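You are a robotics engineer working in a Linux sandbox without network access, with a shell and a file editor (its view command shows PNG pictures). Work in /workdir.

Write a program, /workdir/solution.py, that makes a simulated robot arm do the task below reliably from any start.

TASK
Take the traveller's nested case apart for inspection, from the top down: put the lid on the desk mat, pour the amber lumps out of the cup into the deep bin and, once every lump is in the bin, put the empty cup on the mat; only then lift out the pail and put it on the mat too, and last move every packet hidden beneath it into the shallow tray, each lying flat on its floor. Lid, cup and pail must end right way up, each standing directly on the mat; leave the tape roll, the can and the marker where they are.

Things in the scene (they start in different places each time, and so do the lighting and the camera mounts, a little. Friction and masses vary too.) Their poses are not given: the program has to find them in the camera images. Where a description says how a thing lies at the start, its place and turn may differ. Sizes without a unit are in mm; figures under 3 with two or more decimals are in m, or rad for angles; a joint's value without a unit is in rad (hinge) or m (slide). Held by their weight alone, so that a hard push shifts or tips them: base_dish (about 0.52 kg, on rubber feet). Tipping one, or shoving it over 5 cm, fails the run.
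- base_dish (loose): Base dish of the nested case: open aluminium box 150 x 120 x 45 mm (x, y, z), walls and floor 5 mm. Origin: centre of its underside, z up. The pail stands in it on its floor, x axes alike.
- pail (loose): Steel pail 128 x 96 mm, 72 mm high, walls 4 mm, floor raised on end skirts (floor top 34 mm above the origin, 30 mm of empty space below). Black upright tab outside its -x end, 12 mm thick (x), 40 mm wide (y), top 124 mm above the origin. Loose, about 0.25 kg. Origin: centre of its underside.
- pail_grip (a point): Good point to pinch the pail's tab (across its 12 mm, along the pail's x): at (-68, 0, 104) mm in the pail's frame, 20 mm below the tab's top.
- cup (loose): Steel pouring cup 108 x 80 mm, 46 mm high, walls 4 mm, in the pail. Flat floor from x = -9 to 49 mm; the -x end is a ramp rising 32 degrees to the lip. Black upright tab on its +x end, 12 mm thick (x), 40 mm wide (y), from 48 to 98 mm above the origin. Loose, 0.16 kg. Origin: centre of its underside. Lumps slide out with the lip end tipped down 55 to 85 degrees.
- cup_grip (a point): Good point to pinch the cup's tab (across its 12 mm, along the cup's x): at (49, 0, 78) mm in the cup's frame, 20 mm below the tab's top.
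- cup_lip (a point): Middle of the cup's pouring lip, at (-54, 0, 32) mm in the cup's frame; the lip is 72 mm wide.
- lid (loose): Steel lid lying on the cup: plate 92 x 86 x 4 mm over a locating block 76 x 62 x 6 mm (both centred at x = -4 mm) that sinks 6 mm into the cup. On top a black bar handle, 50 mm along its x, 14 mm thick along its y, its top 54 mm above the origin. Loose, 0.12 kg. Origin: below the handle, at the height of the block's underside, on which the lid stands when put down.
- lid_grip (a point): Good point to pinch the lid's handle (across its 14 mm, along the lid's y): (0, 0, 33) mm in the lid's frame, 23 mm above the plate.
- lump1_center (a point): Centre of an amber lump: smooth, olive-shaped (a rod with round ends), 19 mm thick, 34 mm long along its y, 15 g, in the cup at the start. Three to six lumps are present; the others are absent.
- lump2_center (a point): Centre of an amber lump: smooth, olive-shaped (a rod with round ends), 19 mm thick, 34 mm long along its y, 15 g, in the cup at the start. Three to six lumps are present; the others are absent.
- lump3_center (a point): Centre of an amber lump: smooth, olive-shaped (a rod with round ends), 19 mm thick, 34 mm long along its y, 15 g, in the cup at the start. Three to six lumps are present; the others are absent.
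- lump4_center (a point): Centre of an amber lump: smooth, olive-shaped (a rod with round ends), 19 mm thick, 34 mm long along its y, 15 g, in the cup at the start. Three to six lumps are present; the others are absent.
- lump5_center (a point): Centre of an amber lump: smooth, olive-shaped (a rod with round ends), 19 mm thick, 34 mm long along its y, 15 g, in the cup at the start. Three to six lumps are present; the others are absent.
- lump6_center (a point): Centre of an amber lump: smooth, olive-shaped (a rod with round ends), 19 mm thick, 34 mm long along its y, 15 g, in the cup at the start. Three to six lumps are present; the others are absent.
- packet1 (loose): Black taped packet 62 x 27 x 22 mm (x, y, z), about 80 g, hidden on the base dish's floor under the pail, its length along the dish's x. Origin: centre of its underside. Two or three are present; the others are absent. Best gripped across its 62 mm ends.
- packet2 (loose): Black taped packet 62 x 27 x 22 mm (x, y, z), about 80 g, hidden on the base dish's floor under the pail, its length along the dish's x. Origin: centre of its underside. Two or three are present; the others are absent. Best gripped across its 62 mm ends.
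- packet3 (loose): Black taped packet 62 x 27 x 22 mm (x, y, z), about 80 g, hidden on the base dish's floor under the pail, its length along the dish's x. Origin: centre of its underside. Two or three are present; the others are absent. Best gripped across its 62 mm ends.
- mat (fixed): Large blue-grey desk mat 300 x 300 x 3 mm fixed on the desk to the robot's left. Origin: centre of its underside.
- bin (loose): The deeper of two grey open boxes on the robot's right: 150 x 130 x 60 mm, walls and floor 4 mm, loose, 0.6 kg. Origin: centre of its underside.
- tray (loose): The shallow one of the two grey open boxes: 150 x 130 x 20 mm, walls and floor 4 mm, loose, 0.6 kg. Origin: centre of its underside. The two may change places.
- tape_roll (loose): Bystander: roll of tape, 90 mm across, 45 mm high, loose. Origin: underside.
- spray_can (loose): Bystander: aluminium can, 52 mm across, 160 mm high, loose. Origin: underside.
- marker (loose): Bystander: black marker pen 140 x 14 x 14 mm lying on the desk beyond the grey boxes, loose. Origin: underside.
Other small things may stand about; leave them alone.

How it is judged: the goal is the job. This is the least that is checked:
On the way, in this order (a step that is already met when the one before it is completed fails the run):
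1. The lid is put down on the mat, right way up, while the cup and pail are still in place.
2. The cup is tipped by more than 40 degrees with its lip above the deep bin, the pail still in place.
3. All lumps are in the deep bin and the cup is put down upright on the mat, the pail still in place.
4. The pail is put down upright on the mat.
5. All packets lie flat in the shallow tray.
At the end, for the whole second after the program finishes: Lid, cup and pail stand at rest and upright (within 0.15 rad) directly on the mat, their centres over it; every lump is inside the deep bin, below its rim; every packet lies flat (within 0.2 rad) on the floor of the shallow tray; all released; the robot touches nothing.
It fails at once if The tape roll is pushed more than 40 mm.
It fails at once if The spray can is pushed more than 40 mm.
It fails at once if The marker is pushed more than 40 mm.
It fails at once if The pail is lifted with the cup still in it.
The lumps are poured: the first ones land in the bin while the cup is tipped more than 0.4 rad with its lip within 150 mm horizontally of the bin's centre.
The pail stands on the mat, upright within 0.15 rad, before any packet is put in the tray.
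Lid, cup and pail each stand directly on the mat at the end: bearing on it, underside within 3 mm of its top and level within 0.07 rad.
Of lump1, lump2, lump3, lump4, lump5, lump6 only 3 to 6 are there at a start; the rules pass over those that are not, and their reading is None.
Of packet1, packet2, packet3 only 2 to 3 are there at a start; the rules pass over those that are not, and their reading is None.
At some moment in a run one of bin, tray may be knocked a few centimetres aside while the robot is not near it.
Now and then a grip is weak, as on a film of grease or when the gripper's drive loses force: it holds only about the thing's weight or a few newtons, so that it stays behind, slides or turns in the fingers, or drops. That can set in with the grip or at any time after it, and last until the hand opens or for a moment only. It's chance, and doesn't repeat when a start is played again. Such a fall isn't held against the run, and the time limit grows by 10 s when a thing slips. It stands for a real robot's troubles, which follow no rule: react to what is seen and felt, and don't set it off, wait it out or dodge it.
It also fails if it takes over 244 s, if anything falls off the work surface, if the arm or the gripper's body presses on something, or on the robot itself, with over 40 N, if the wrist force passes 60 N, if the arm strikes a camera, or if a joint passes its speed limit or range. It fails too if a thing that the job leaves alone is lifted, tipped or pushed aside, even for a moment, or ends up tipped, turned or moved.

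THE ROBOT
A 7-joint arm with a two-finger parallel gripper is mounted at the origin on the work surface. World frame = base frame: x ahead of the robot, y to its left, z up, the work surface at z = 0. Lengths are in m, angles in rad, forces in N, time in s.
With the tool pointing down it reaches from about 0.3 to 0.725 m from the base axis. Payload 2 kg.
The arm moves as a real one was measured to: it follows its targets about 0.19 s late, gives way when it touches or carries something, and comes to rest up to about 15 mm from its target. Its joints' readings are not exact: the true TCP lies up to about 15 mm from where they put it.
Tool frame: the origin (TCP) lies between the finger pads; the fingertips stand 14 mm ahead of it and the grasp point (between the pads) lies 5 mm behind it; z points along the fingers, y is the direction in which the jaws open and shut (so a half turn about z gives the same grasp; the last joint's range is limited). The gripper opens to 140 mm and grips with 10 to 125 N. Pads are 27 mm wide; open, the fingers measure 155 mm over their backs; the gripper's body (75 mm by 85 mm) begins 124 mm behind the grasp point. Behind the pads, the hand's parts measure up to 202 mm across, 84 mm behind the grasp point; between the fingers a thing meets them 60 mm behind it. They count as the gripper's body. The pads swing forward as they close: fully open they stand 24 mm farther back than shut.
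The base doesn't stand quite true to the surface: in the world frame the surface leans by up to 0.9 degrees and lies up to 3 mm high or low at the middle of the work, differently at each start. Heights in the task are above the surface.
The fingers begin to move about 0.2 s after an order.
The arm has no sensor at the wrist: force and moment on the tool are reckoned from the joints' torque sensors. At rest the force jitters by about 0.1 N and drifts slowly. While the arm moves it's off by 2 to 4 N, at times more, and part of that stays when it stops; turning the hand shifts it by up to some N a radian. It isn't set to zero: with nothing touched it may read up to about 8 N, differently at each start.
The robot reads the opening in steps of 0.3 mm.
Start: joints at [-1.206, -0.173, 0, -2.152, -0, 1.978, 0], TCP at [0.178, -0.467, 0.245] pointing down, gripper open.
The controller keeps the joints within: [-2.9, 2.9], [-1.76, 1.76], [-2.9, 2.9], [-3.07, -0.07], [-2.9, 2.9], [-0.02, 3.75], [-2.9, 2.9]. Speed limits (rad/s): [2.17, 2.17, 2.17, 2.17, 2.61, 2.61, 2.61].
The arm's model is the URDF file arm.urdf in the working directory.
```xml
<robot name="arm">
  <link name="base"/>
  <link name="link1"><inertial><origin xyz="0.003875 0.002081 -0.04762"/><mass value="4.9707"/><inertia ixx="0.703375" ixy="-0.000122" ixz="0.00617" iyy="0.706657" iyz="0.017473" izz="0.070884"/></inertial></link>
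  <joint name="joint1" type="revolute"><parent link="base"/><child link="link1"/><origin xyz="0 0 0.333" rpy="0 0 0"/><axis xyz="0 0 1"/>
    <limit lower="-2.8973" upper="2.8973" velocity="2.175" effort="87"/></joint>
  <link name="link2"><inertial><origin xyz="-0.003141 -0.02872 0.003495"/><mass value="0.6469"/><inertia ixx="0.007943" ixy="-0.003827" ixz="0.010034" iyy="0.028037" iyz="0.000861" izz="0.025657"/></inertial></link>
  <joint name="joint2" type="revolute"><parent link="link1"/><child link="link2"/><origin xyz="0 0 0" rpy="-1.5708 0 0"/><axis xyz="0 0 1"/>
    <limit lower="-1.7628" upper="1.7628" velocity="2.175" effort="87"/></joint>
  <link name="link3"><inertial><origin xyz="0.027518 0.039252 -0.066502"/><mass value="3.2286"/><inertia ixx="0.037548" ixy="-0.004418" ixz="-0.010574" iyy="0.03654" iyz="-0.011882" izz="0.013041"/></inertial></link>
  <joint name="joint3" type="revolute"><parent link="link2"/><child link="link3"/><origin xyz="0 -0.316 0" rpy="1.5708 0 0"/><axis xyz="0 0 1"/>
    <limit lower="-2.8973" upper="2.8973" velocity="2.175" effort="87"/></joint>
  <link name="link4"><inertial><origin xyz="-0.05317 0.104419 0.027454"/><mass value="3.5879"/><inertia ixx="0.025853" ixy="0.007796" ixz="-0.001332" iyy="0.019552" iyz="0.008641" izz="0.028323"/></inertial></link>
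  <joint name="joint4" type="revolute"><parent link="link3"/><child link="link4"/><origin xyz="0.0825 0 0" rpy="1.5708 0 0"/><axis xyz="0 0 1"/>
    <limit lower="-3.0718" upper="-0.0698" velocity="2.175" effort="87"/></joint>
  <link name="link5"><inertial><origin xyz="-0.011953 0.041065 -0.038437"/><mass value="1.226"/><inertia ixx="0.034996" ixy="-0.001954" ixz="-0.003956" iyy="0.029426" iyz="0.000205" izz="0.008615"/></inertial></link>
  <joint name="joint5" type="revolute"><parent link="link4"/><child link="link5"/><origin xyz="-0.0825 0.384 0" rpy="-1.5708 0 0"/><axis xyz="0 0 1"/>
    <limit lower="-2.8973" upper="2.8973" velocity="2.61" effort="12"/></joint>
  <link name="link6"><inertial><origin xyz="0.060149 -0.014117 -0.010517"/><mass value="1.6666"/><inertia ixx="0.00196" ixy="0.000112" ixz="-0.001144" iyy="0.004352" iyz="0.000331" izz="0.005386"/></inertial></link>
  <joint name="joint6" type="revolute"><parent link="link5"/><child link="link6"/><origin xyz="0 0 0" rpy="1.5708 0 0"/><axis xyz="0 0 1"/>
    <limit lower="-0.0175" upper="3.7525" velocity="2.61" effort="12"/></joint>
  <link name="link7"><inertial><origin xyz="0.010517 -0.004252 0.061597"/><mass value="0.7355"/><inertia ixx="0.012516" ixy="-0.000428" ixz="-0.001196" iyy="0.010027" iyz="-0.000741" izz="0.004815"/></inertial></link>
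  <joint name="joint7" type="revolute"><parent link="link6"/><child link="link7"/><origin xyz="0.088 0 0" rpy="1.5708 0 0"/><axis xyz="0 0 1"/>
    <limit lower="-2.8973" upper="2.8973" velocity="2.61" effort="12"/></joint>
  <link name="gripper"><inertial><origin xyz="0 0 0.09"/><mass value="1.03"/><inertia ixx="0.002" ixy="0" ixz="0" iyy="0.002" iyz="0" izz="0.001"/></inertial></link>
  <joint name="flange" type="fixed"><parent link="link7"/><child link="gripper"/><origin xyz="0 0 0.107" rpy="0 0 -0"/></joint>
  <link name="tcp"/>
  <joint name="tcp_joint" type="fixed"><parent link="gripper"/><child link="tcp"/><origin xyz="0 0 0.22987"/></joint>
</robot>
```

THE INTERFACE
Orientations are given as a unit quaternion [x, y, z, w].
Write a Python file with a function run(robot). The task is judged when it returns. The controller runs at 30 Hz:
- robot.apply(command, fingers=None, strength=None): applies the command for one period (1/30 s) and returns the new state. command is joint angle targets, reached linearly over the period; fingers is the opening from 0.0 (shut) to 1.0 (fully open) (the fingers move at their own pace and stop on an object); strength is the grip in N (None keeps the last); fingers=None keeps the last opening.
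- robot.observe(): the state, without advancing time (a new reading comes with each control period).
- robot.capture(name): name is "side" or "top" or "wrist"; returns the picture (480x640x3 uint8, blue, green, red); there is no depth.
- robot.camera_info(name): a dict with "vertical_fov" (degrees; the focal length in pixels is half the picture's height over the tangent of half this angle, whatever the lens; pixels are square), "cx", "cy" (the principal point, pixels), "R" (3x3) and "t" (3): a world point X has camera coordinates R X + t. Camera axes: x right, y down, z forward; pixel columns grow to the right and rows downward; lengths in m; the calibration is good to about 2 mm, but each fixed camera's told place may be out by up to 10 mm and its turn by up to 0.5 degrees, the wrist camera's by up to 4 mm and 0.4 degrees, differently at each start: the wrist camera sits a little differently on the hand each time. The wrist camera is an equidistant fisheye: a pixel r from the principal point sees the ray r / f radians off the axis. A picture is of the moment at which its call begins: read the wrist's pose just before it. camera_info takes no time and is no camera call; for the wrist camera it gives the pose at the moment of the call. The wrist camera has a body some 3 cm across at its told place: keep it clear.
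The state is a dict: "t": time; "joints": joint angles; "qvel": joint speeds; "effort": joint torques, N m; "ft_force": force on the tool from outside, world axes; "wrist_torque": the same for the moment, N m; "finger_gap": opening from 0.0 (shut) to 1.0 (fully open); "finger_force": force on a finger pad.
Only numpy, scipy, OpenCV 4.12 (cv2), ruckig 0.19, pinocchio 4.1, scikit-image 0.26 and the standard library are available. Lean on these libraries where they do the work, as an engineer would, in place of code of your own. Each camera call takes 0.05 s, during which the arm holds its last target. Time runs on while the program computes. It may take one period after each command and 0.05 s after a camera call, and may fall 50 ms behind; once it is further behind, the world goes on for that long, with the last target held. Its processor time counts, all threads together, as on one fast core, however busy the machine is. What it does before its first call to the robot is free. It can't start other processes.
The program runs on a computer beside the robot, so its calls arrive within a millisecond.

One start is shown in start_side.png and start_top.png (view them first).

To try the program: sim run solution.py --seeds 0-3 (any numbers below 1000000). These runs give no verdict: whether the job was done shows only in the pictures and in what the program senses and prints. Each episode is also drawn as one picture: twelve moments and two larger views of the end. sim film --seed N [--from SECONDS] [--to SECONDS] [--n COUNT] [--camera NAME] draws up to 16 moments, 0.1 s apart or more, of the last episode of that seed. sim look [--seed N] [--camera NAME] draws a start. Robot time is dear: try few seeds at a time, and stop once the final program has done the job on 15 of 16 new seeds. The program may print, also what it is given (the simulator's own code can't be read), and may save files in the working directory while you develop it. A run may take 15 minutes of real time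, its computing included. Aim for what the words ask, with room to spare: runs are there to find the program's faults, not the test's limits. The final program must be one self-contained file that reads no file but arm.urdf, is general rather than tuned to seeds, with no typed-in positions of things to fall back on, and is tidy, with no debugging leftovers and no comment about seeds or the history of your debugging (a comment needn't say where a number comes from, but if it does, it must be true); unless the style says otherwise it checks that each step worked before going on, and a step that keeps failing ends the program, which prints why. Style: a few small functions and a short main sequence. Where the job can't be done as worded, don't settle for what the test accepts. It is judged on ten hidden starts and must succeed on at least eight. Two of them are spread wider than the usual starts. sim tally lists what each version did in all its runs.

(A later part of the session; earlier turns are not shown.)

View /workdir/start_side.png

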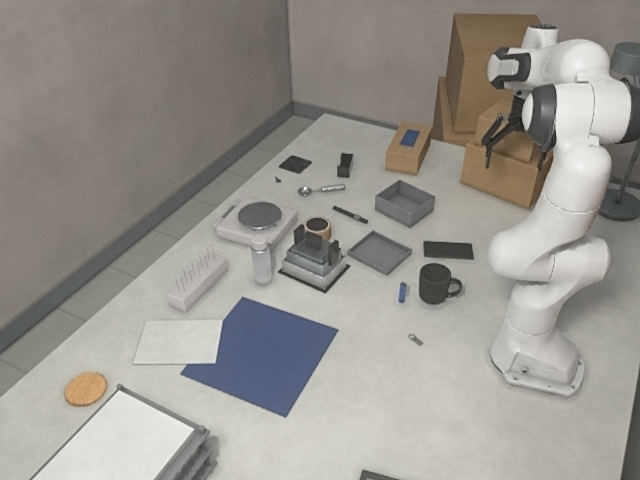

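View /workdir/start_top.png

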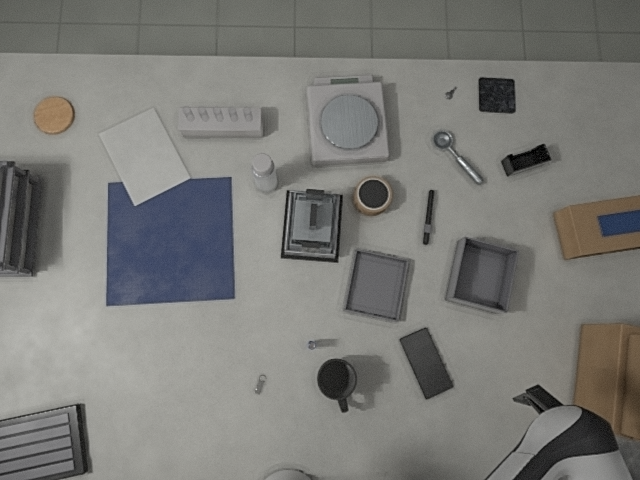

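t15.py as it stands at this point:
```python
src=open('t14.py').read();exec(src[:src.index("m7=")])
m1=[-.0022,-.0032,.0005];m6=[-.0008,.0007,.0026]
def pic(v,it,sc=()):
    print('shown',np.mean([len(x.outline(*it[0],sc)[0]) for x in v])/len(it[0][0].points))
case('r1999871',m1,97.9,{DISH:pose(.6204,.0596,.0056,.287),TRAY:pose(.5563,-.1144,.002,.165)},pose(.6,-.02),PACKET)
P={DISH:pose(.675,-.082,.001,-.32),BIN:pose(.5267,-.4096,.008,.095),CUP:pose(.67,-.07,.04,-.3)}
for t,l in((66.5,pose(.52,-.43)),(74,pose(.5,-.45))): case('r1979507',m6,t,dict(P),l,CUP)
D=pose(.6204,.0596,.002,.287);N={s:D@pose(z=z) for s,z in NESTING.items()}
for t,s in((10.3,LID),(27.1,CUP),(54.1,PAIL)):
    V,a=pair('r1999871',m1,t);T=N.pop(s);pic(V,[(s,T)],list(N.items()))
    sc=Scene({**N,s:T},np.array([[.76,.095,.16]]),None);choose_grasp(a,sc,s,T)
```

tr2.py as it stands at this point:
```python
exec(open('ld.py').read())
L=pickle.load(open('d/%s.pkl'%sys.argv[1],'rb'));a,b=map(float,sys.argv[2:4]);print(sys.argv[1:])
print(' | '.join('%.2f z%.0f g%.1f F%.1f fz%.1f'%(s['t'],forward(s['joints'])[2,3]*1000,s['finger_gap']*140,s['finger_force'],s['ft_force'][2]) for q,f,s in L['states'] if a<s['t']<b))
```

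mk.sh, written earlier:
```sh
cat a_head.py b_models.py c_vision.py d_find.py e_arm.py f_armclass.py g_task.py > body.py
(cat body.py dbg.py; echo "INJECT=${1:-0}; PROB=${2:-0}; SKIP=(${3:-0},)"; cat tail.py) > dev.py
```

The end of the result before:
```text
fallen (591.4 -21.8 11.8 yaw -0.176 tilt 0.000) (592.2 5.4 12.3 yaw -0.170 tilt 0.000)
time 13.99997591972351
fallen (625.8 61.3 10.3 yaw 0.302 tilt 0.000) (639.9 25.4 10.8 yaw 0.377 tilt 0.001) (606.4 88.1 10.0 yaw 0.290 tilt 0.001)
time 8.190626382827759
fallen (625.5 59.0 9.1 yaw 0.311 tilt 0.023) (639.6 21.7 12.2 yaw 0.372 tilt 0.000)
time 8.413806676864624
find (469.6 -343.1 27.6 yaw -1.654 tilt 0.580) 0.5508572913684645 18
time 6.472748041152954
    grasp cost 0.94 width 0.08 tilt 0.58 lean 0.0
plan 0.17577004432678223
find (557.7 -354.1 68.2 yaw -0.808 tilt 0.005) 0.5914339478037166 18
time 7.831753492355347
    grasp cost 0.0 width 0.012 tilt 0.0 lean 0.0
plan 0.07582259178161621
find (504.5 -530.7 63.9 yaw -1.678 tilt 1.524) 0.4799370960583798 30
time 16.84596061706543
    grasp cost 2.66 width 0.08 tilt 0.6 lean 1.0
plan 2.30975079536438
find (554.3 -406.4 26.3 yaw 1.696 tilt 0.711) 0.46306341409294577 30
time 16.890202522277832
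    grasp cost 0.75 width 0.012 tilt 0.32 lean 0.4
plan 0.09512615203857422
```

```bash
cd /workdir; cat > t15.py <<'E'
src=open('t14.py').read();exec(src[:src.index("m7=")])
m1=[-.0022,-.0032,.0005]
V,a=pair('r1999871',m1,97.9);P={DISH:pose(.6204,.0596,.0056,.287),TRAY:pose(.5563,-.1144,.002,.165)}
att=[(0, 0), (0, np.pi / 2), (0, 0.7), (0, -0.7)] + [(a, 0) for a in (-1.0, -0.65, -0.3, 0.3, 0.65, 1.0)]
for T,q in rummage(PACKET,pose(.6,-.02,.005),V,list(P.items()),att,(.003,.03),24): print(show(T@pose(z=.011)),round(q,2),banded(V,T))
T=rock(PACKET,pose(.695,-.0837,.009,3.052,1.015),V,[]);print(show(T),[v.lookup(v.grey,transform(upper_face(T),grid([0.012, -0.022, -0.012, 0, 0.024], [0], [0]))) for v in V])
E
python t15.py
```

```text
(625.7 57.0 20.1 yaw 0.275 tilt 1.571) 0.63 True
(625.9 56.9 19.6 yaw 0.279 tilt 1.516) 0.65 True
(625.4 58.8 20.6 yaw 0.293 tilt 0.000) 0.64 True
(639.6 21.8 23.3 yaw 0.369 tilt 0.000) 0.61 True
(625.4 58.8 20.6 yaw 0.292 tilt 0.000) 0.64 True
(625.4 58.8 20.9 yaw 0.283 tilt 0.000) 0.63 True
(674.8 -81.6 35.8 yaw -0.113 tilt 0.758) 0.53 False
(698.2 -84.1 19.1 yaw 3.056 tilt 0.615) 0.51 False
(658.3 32.1 24.0 yaw -2.721 tilt 0.216) 0.41 False
(674.3 -82.0 6.7 yaw 3.024 tilt 0.000) 0.44 False
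(660.0 68.3 18.5 yaw -2.816 tilt 1.571) 0.42 False
(648.1 64.8 21.4 yaw -2.883 tilt 0.000) 0.38 False
(719.9 12.4 8.1 yaw 0.562 tilt 1.558) 0.39 False
(684.3 -82.7 26.3 yaw -0.094 tilt 0.888) 0.56 False
(671.0 -81.1 24.7 yaw -0.114 tilt 1.550) 0.53 False
(659.3 25.7 25.7 yaw 0.267 tilt 0.589) 0.36 False
(639.6 21.7 23.0 yaw 0.380 tilt 0.016) 0.61 True
(661.5 30.2 23.7 yaw -2.769 tilt 0.000) 0.32 False
(673.5 34.1 22.7 yaw -2.777 tilt 0.002) 0.45 False
(648.0 65.3 21.4 yaw -2.866 tilt 0.003) 0.34 False
(661.6 -80.1 28.9 yaw -0.113 tilt 0.067) 0.41 False
(639.8 21.1 23.3 yaw 0.384 tilt 0.001) 0.6 True
(697.2 -84.0 9.7 yaw 3.071 tilt 1.510) 0.57 False
(676.6 33.7 17.4 yaw 0.227 tilt 0.484) 0.39 False
(694.8 -83.8 12.2 yaw 3.057 tilt 1.085) [array([178.9152,  65.4078,  65.7807,  60.158 ,  57.251 ], dtype=float32), array([ 80.9601,  97.4242,  83.1791,  84.6641, 197.3435], dtype=float32)]
```

```bash
cd /workdir; sh mk.sh 2 0.5 1; time sim run dev.py --seeds 8-11 > o.txt; grep -v -e ' band ' -e 'cost 0.0 ' o.txt | cut -c1-190
```

```text
seed 8: ran (155.09 s, 12.53 s of it while the program computed)
  peaks (forces smoothed over 0.04 s; joint_speed as a share of its limit): {'wrist_N': 9.34, 'joint_speed': 0.53}
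  printed:
    7.6 case (642.4 60.2 -0.0 yaw 0.190 tilt 0.000) (654.7 54.7 -1.1 yaw 0.170 tilt 0.017) 0.5857373184706608 [-0.0014 -0.0014  0.0008]
    11.4 find (649.8 54.9 77.4 yaw 0.173 tilt 0.008) 0.7103051344004194 6
    14.6 grip [ 0.0001 -0.0001 -0.0008 -0.0004  0.0007 -0.0007] 0.012539999999999999 59.050694704055786
    19.8 touch [ 0.0017 -0.     -0.0014  0.0024 -0.0037 -0.0016]
    23.7 find (455.7 235.6 2.2 yaw -0.143 tilt 0.001) 0.703689422267568 6
    28.2 find (650.5 60.1 46.7 yaw 0.145 tilt 0.003) 0.5217741367542913 6
    31.3 grip [-0.0003 -0.0001 -0.0007 -0.0003  0.0006  0.0009] 0.01023 59.28547024726868
    34.7 box (522.0 -261.0 3.6 yaw -0.329 tilt 0.001) 0.6760952794874037
    46.4 touch [ 0.0003  0.0003  0.008   0.0018 -0.0017  0.0009]
    50.0 find (577.4 211.5 9.5 yaw -0.143 tilt 0.004) 0.665254632711174 6
    53.3 find (653.5 55.2 8.6 yaw 0.172 tilt 0.004) 0.6783601205614074 6
    57.0 grip [ 0.0002 -0.0001 -0.0009 -0.0027  0.0008  0.0023] 0.010559999999999998 60.67625641822815
    INJECT 59.7
    61 s, pail: it slipped out of the fingers
    64.4 find (479.5 338.9 7.4 yaw -0.256 tilt 0.001) 0.7622405939670222 17
    71.5 grip [ 0.0004 -0.0002 -0.0008 -0.0028 -0.0007  0.0005] 0.010559999999999998 60.83593726158142
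    INJECT 73.4
    74 s, pail: it slipped out of the fingers
    78.4 find (486.2 349.4 7.9 yaw -0.195 tilt 0.008) 0.7356431775032796 6
    82.3 grip [ 0.0004 -0.0002 -0.0008 -0.0017  0.0001 -0.0004] 0.01023 61.21168613433838
    86.2 touch [ 0.0021  0.0011  0.0052  0.0043 -0.0066  0.0018]
    90.0 find (497.5 351.3 5.9 yaw -0.141 tilt 0.001) 0.6840189870181893 6
    93.5 box (654.0 54.6 3.2 yaw 0.171 tilt 0.001) 0.7560921375383467
    93.5 packets (666.6 25.2 8.2 yaw 0.175 tilt 0.000) (648.0 85.0 8.2 yaw 0.184 tilt 0.000) (652.2 54.3 8.2 yaw 0.154 tilt 0.000)
        grasp cost 0.08 width 0.062 tilt 0.0 lean 0.0
    95.8 closer [-0.0022  0.002  -0.      0.     -0.      0.0049] 0.6291023494471397
    97.8 grip [-0.0004  0.0002 -0.0012 -0.0004  0.0006  0.0012] 0.05907 61.61651222589171
    102.1 box (429.2 -421.5 3.0 yaw -0.097 tilt 0.002) 0.8773775225461915
    106.0 touch [ 0.0009 -0.0014  0.0008 -0.0059 -0.0026  0.0006]
    112.1 box (654.0 54.7 2.4 yaw 0.170 tilt 0.003) 0.7618797867153793
    112.1 packets (652.1 54.4 7.5 yaw 0.171 tilt 0.000) (666.6 25.6 7.5 yaw 0.165 tilt 0.000)
        grasp cost 0.08 width 0.062 tilt 0.0 lean 0.0
    114.6 closer [-0.002   0.0015 -0.      0.     -0.      0.0194] 0.5986367527181349
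    116.6 grip [-0.0003  0.0001 -0.0011 -0.0002  0.0006  0.0014] 0.05907 61.62365913391113
    120.4 box (430.1 -421.5 5.7 yaw -0.090 tilt 0.002) 0.8906636781433002
    124.2 touch [ 0.0002 -0.001  -0.0025 -0.0041  0.0001  0.0008]
    130.2 box (654.0 54.7 2.3 yaw 0.171 tilt 0.003) 0.7515766472960801
    130.2 packets (666.6 25.5 7.3 yaw 0.177 tilt 0.000)
    132.6 closer [-0.002   0.0016 -0.      0.      0.     -0.006 ] 0.5469121095484267
    134.6 grip [-0.0004  0.0002 -0.0011 -0.0003  0.0006  0.0008] 0.05907 61.811349391937256
    138.3 box (430.0 -421.5 5.5 yaw -0.090 tilt 0.002) 0.8841000047265267
    142.1 touch [ 0.0005 -0.0008 -0.0023 -0.0029 -0.0008  0.0002]
    148.2 box (654.0 54.7 2.2 yaw 0.170 tilt 0.003) 0.7424885756231744
    148.2 packets
    153.0 box (429.5 -425.1 3.4 yaw -0.092 tilt 0.001) 0.6359148184320919
    153.0 final (-39.3 -1.4 4.0 yaw -1.589 tilt 0.000) (0.6 -0.9 4.0 yaw -1.538 tilt 0.000) (43.3 -1.9 4.0 yaw -1.537 tilt 0.000)
    Done.
    LOG d/r2151410 end 153.6 wall 437
seed 9: ran (143.15 s, 9.9 s of it while the program computed)
  peaks (forces smoothed over 0.04 s; joint_speed as a share of its limit): {'wrist_N': 13.36, 'joint_speed': 0.54}
  printed:
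    7.3 case (679.7 2.6 -0.1 yaw 0.053 tilt 0.000) (681.6 -13.5 -2.2 yaw 0.037 tilt 0.015) 0.5619698994693069 [-0.      0.0013  0.0008]
    11.1 find (677.8 -12.3 78.3 yaw 0.037 tilt 0.005) 0.7111280741985924 6
    14.5 grip [-0.0001 -0.0001 -0.0009 -0.0003  0.0007 -0.0007] 0.012539999999999999 59.180644154548645
    REAL WEAK at 15.8, 1.4 s after the grip
    19.8 touch [ 0.0005  0.0003  0.0051  0.0007 -0.0018 -0.0002]
    23.5 find (411.0 188.0 1.3 yaw 0.075 tilt 0.002) 0.7454575462378675 6
    27.6 find (680.9 -9.9 45.6 yaw -0.019 tilt 0.002) 0.5008562223942338 6
    30.8 grip [-0.0006 -0.     -0.0006 -0.0006  0.0008  0.0006] 0.01023 58.85375440120697
    REAL WEAK at 30.9, 0.3 s after the grip
    32 s, cup: the grip went weak
    34.7 find (683.0 -10.3 45.4 yaw -0.021 tilt 0.006) 0.595066175684219 6
    38.2 grip [-0.0005  0.0005 -0.0006  0.      0.0008  0.0011] 0.01023 59.109562039375305
    41.7 box (500.0 -369.2 7.0 yaw 0.061 tilt 0.001) 0.7443993070742467
    53.8 touch [ 0.0003  0.0003  0.0079  0.0024 -0.0013  0.0009]
    57.3 find (536.8 196.9 6.0 yaw 0.078 tilt 0.002) 0.6137759119061934 6
    61.0 find (683.2 -12.0 7.5 yaw 0.018 tilt 0.005) 0.7154713999631664 6
    64.6 grip [ 0.0002 -0.0003 -0.0008 -0.0021  0.0009  0.0018] 0.010559999999999998 59.58237290382385
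    70.3 touch [ 0.0019  0.0012  0.0047  0.0037 -0.0067 -0.0002]
    74.0 find (427.4 312.8 5.3 yaw 0.074 tilt 0.003) 0.6648333362888047 6
    77.9 box (683.0 -14.5 4.3 yaw 0.036 tilt 0.007) 0.719507858558086
    77.9 packets (683.5 16.7 9.3 yaw 0.051 tilt 0.000) (682.2 -45.3 9.3 yaw 0.038 tilt 0.000) (689.9 -12.9 9.3 yaw -0.016 tilt 0.000)
        grasp cost 0.13 width 0.062 tilt 0.0 lean 0.0
    80.1 closer [-0.0023  0.0028 -0.     -0.     -0.     -0.0004] 0.5735723484712563
    82.2 grip [-0.0006 -0.0003 -0.0012 -0.0006  0.0006  0.0015] 0.05907 62.4815182790897
    INJECT 83.4
    85.1 box (375.7 -94.0 2.8 yaw 0.031 tilt 0.001) 0.7293612244050147
    89.0 touch [ 0.0019 -0.0005  0.0041 -0.0014 -0.0054 -0.0016]
    94.3 box (682.9 -14.6 4.0 yaw 0.036 tilt 0.007) 0.7190574998946467
    94.3 packets (690.0 -14.2 9.0 yaw 0.045 tilt 0.000) (682.2 -45.2 9.0 yaw 0.033 tilt 0.000)
        grasp cost 0.08 width 0.062 tilt 0.0 lean 0.0
    96.6 closer [-0.0024  0.0019 -0.     -0.     -0.      0.0333] 0.5136013959491798
    98.6 grip [-0.0007  0.0001 -0.0012 -0.0005  0.0007  0.002 ] 0.05907 62.809816837836934
    101.9 box (376.5 -92.6 5.9 yaw 0.034 tilt 0.001) 0.7429100069645289
    105.9 touch [ 0.0015 -0.0003 -0.0003 -0.0016 -0.004  -0.0004]
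    111.1 box (683.0 -14.5 4.6 yaw 0.036 tilt 0.007) 0.7173002799262915
    111.1 packets (682.2 -45.3 9.6 yaw 0.032 tilt 0.000)
    113.4 closer [-0.0022  0.0019 -0.      0.     -0.      0.0401] 0.48385820205749064
    115.4 grip [-0.0006  0.     -0.0012 -0.0007  0.0007  0.0022] 0.05907 62.91769356932491
    REAL WEAK at 115.5, 0.3 s after the grip
    116 s, packets: the grip went weak
    120.1 box (682.4 -14.6 2.6 yaw 0.037 tilt 0.008) 0.7089778042708834
    120.1 packets (684.4 -44.9 7.6 yaw 0.050 tilt 0.000)
    122.3 closer [-0.0023  0.0024 -0.      0.     -0.      0.0347] 0.5541982834677908
    124.3 grip [-0.0006  0.0001 -0.0012 -0.0007  0.0007  0.002 ] 0.05907 62.87309942068532
    INJECT 126.2
    127.6 box (376.5 -92.5 6.1 yaw 0.034 tilt 0.001) 0.7230104129459407
    131.6 touch [ 0.0017 -0.0005 -0.0017 -0.0015 -0.0049 -0.001 ]
    136.9 box (682.9 -14.6 4.1 yaw 0.036 tilt 0.007) 0.7244735527198946
    136.9 packets
    140.8 box (375.2 -98.6 -7.1 yaw 0.033 tilt 0.001) 0.7270423611142643
    140.8 final (-36.6 0.9 4.0 yaw -1.588 tilt 0.000) (6.3 2.1 4.0 yaw -1.583 tilt 0.000) (50.4 2.1 4.0 yaw -1.584 tilt 0.000)
    Done.
    LOG d/r2149799 end 141.4333 wall 421
seed 10: ran (161.33 s, 16.3 s of it while the program computed)
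  peaks (forces smoothed over 0.04 s; joint_speed as a share of its limit): {'wrist_N': 8.36, 'joint_speed': 0.52}
  printed:
    6.1 case (536.5 -21.8 -0.0 yaw -0.161 tilt 0.001) (548.5 -33.6 0.7 yaw -0.172 tilt 0.001) 0.5593837859717226 [-0.0025 -0.003  -0.0019]
    9.8 find (545.7 -33.9 79.5 yaw -0.176 tilt 0.004) 0.6912640810377818 6
    13.2 grip [ 0.0002  0.     -0.0008  0.0001  0.0012 -0.0008] 0.012539999999999999 58.858270934056236
    REAL WEAK at 15.1, 2.0 s after the grip
    18.3 touch [ 0.0004 -0.0003  0.0048  0.0022 -0.0008 -0.0016]
    22.4 find (651.6 226.0 5.4 yaw -0.078 tilt 0.002) 0.7739113067724007 6
    26.2 find (549.6 -30.7 44.0 yaw -0.228 tilt 0.001) 0.5937644022569905 6
    29.6 grip [-0.     -0.0003 -0.0008 -0.0003  0.0008  0.0005] 0.010559999999999998 58.85574817657471
    32.7 box (559.8 -344.0 7.0 yaw -0.222 tilt 0.001) 0.758848850824395
    INJECT 33.4
    34 s, cup: it slipped out of the fingers
    38.4 find (551.2 -314.2 42.9 yaw -1.430 tilt 0.587) 0.5899345393673714 18
        grasp cost 0.95 width 0.08 tilt 0.59 lean 0.0
    46.5 grip [ 0.0015 -0.0017 -0.0016  0.0035  0.0013  0.0027] 0.07821 61.887250245781615
    52.6 touch [ 0.0006 -0.0003  0.0242 -0.0034 -0.0029 -0.0022]
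    57.5 find (548.9 242.8 5.0 yaw -1.658 tilt 0.004) 0.6364876402702383 6
    58 s, cup: not every lump is in the bin
    59.6 find (548.8 243.0 5.7 yaw -1.659 tilt 0.006) 0.6461254952155454 6
    63.2 grip [ 0.0003 -0.0002 -0.0009 -0.0019  0.0005  0.0014] 0.010559999999999998 58.93385589122772
    INJECT 64.5
    65 s, cup: it slipped out of the fingers
    69.8 find (550.1 219.7 10.9 yaw -1.705 tilt 0.006) 0.6649100344932385 18
    78.5 grip [ 0.0005 -0.0009 -0.0009 -0.0015  0.0007 -0.0009] 0.010559999999999998 59.67848181724548
    82.6 box (560.0 -343.8 6.1 yaw -0.221 tilt 0.002) 0.7885896689226838
    94.7 touch [ 0.0008  0.0008  0.0063  0.0029 -0.0031 -0.0012]
    98.3 find (546.8 249.5 8.8 yaw -1.652 tilt 0.006) 0.6662346451864906 6
    102.5 find (549.6 -32.2 9.4 yaw -0.191 tilt 0.002) 0.7109654590943407 6
    106.2 grip [ 0.0001 -0.0001 -0.0009  0.0001  0.0016  0.0005] 0.010559999999999998 59.73730266094208
    111.9 touch [ 0.0022  0.0021  0.0043  0.0068 -0.0078 -0.0017]
    115.7 find (596.5 361.3 10.0 yaw -0.079 tilt 0.007) 0.657049717011429 6
    119.5 box (549.6 -33.0 7.4 yaw -0.173 tilt 0.004) 0.7973414850848366
    119.5 packets (549.5 -64.9 12.4 yaw -0.174 tilt 0.000) (557.0 -3.3 12.4 yaw -0.165 tilt 0.000)
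    121.8 closer [-0.0027  0.003  -0.     -0.      0.     -0.0343] 0.5114675974372234
    123.8 grip [-0.0001 -0.0001 -0.0013 -0.0001  0.0011  0.0008] 0.05907 61.896575689315796
    127.4 box (389.4 -468.3 6.7 yaw -0.302 tilt 0.002) 0.7688713446515533
    131.4 touch [ 0.0011 -0.0014 -0.001  -0.0051 -0.0028 -0.0001]
    137.2 box (549.7 -32.9 7.5 yaw -0.173 tilt 0.004) 0.7619306421522641
    137.2 packets (549.6 -64.8 12.5 yaw -0.166 tilt 0.000)
    139.6 closer [-0.003   0.0005 -0.     -0.     -0.      0.0346] 0.5513706201912489
    141.6 grip [-0.0002 -0.     -0.0013  0.      0.0011  0.0018] 0.05907 62.47368514419465
    145.0 box (389.2 -468.4 6.5 yaw -0.301 tilt 0.002) 0.743471491981197
    148.9 touch [ 0.0001 -0.0013 -0.001  -0.0044  0.0001  0.0004]
    154.7 box (549.7 -32.9 7.4 yaw -0.173 tilt 0.004) 0.7905448220543942
    154.7 packets
    159.2 box (388.9 -477.2 1.4 yaw -0.305 tilt 0.000) 0.6103507351504065
    159.2 final (-41.4 2.7 4.0 yaw -1.573 tilt 0.000) (44.0 1.9 4.0 yaw -1.584 tilt 0.000)
    Done.
    LOG d/r2156566 end 159.675 wall 488
seed 11: ran (144.84 s, 14.04 s of it while the program computed)
  peaks (forces smoothed over 0.04 s; joint_speed as a share of its limit): {'wrist_N': 10.95, 'joint_speed': 0.52}
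  printed:
    7.0 case (548.5 77.7 0.0 yaw -0.033 tilt 0.000) (577.9 67.9 -6.8 yaw -0.051 tilt 0.019) 0.5237589070928139 [-0.0033  0.0012 -0.0015]
    11.0 find (571.8 69.5 73.7 yaw -0.049 tilt 0.006) 0.6759893294314115 6
    14.5 grip [ 0.0002  0.     -0.0008 -0.0003  0.001  -0.0008] 0.012539999999999999 58.97948967090542
    REAL WEAK at 14.8, 0.4 s after the grip
    16 s, lid: the grip went weak
    18.5 find (572.5 68.3 75.0 yaw -0.060 tilt 0.010) 0.6378352159981322 6
    21.9 grip [ 0.0002  0.     -0.0009 -0.0002  0.001  -0.0007] 0.012539999999999999 59.19052004814148
    INJECT 24.0
    25 s, lid: it slipped out of the fingers
    30.1 find (405.3 216.7 -0.1 yaw -0.015 tilt 0.004) 0.75373936506402 18
    38.6 grip [-0.     -0.0001 -0.0016 -0.0011  0.0017 -0.0009] 0.012539999999999999 59.05070185661316
    INJECT 41.0
    42 s, lid: it slipped out of the fingers
    47.5 find (363.2 253.6 0.7 yaw 0.014 tilt 0.004) 0.8078532392242127 18
    55.0 grip [ 0.0001 -0.0001 -0.0016 -0.0012  0.0018 -0.0012] 0.01221 58.92605781555176
    59.0 touch [ 0.001   0.0006  0.0027  0.0019 -0.0028 -0.0005]
    62.8 find (367.7 251.8 -4.3 yaw -0.012 tilt 0.004) 0.7371719359159165 6
    66.8 find (573.5 75.2 42.6 yaw -0.056 tilt 0.008) 0.5428622572542283 6
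    70.0 grip [ 0.0001 -0.0003 -0.0008 -0.001   0.0006  0.0012] 0.01023 59.18648600578308
    73.6 box (583.2 -350.7 -5.5 yaw -0.153 tilt 0.001) 0.6633324385494799
    85.9 touch [ 0.0009  0.0006  0.0077  0.003  -0.0034  0.0009]
    89.5 find (491.6 243.5 4.5 yaw -0.010 tilt 0.004) 0.6249081665083664 6
    92.6 find (572.4 69.4 4.5 yaw -0.059 tilt 0.006) 0.7041340680862295 6
    96.4 grip [ 0.0002 -0.0004 -0.0009 -0.0017  0.0012  0.0012] 0.010559999999999998 61.36966109275818
    102.0 touch [ 0.0033  0.0036  0.0024  0.0107 -0.0111 -0.0011]
    105.7 find (393.5 375.8 -7.1 yaw -0.017 tilt 0.006) 0.6277590673720056 6
    109.2 box (572.6 69.1 -1.5 yaw -0.058 tilt 0.001) 0.7747769924954548
    109.2 packets (563.5 38.3 3.5 yaw -0.047 tilt 0.000) (569.1 100.1 3.5 yaw -0.048 tilt 0.000)
    111.6 closer [-0.0021  0.0023 -0.      0.     -0.      0.0106] 0.6226198005450738
    113.6 grip [-0.0001 -0.0003 -0.0012 -0.0013  0.0008  0.0034] 0.0594 61.085783132730285
    116.2 box (513.2 -119.4 -7.5 yaw 0.435 tilt 0.001) 0.8092829920218932
    119.7 touch [ 0.001  -0.0004  0.0054 -0.0022 -0.0032  0.0005]
    124.5 box (572.9 69.2 -1.5 yaw -0.057 tilt 0.004) 0.7606098074591562
    124.5 packets (563.5 38.5 3.6 yaw -0.045 tilt 0.000)
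    127.0 closer [-0.0017  0.0009 -0.      0.     -0.      0.0016] 0.6606558135000788
    129.0 grip [-0.0001 -0.0002 -0.0013 -0.0011  0.001   0.0016] 0.0594 61.101766027277336
    131.3 box (511.7 -119.5 -8.3 yaw 0.435 tilt 0.001) 0.8148297977690794
    134.9 touch [ 0.0007 -0.0012  0.0065 -0.0027 -0.0025 -0.0001]
    139.7 box (572.8 69.2 -1.5 yaw -0.058 tilt 0.003) 0.780071938118058
    139.7 packets
    142.9 box (516.6 -124.7 -11.6 yaw 0.436 tilt 0.002) 0.7114392493216637
    142.9 final (-40.8 3.1 4.1 yaw -1.558 tilt 0.000) (44.2 1.8 4.1 yaw -1.585 tilt 0.000)
    Done.
    LOG d/r2150713 end 143.3417 wall 430
seed 8 drawn, picture: /workdir/pics/film_32_8.png
seed 9 drawn, picture: /workdir/pics/film_32_9.png
seed 10 drawn, picture: /workdir/pics/film_32_10.png
seed 11 drawn, picture: /workdir/pics/film_32_11.png
4 run

real	8m21.778s
user	0m0.070s
sys	0m0.024s
```

View /workdir/pics/film_32_10.png

```bash
cd /workdir; grep ' band ' o.txt | awk '{print $2}' | sort -n | uniq -c | tr '\n' ';'; echo; python tr2.py r2149799 15.7 19.9 | tr '|' '\n' | awk 'NR%5==1' | tr '\n' '|'; python tr2.py r2156566 15.0 18.4 | tr '|' '\n' | awk 'NR%5==1'| tr '\n' '|'; python - <<'E'
import cv2,numpy as np
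cv2.imwrite('m.png',np.vstack([cv2.imread('pics/film_32_%d.png'%k)[675:] for k in (8,9,11)]))
E
```

View /workdir/m.png

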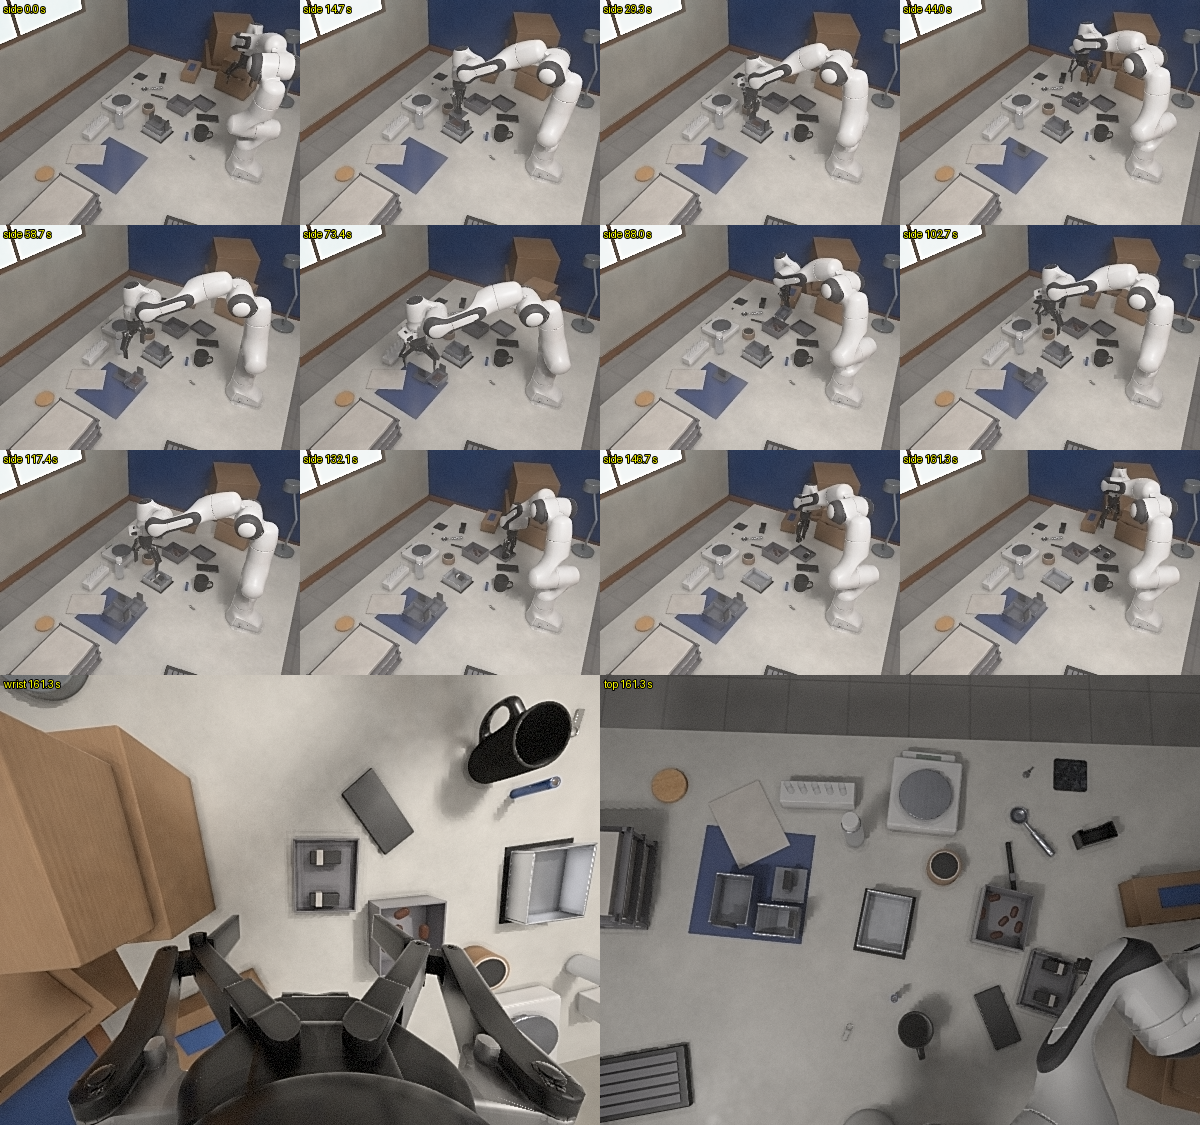

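```text
      3 26.0;      3 26.5;     10 27.0;     12 27.5;      8 28.0;      1 29.5;
['r2149799', '15.7', '19.9']| 15.85 z182 g13.9 F9.6 fz-3.6 | 16.02 z182 g12.2 F64.9 fz-2.6 | 16.18 z181 g12.2 F64.9 fz-2.6 | 16.35 z178 g12.2 F65.0 fz-2.4 | 16.52 z175 g12.2 F65.0 fz-3.6 | 16.68 z173 g12.2 F65.0 fz0.2 | 16.85 z145 g12.2 F65.0 fz-2.9 | 17.02 z127 g12.2 F65.0 fz-4.6 | 17.18 z128 g12.2 F65.0 fz-5.0 | 17.35 z133 g12.2 F65.0 fz-3.3 | 17.52 z134 g12.2 F65.0 fz-1.0 | 17.68 z134 g12.2 F65.0 fz0.1 | 17.85 z128 g12.2 F65.0 fz1.2 | 18.02 z113 g12.2 F65.0 fz1.8 | 18.18 z93 g12.2 F65.0 fz-0.5 | 18.35 z78 g12.2 F65.0 fz-2.0 | 18.52 z72 g12.2 F65.0 fz-1.8 | 18.68 z68 g12.2 F65.0 fz-2.5 | 18.85 z62 g12.2 F65.0 fz-1.5 | 19.02 z57 g12.2 F65.0 fz-1.0 | 19.18 z51 g12.2 F65.0 fz-0.8 | 19.35 z45 g12.2 F65.0 fz-1.9 | 19.52 z39 g12.2 F65.0 fz-1.5 | 19.68 z37 g12.2 F66.2 fz8.8 | 19.85 z37 g12.2 F66.1 fz7.4 |['r2156566', '15.0', '18.4']| 15.17 z190 g13.9 F10.0 fz3.7 | 15.33 z161 g12.2 F64.8 fz1.4 | 15.50 z138 g12.2 F64.8 fz-0.2 | 15.67 z137 g12.2 F64.8 fz-0.6 | 15.83 z140 g12.2 F64.8 fz0.1 | 16.00 z140 g12.2 F64.8 fz2.2 | 16.17 z138 g12.2 F64.8 fz1.4 | 16.33 z132 g12.2 F64.8 fz2.3 | 16.50 z118 g12.2 F64.9 fz2.7 | 16.67 z98 g12.2 F64.9 fz2.4 | 16.83 z80 g12.2 F64.9 fz3.7 | 17.00 z73 g12.2 F64.9 fz4.5 | 17.17 z70 g12.2 F64.9 fz4.5 | 17.33 z65 g12.2 F64.9 fz3.8 | 17.50 z59 g12.2 F64.9 fz2.1 | 17.67 z53 g12.2 F64.9 fz3.0 | 17.83 z47 g12.2 F64.9 fz2.0 | 18.00 z42 g12.2 F64.9 fz2.3 | 18.17 z39 g12.2 F65.6 fz7.9 | 18.33 z39 g12.2 F65.6 fz7.8 |
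```

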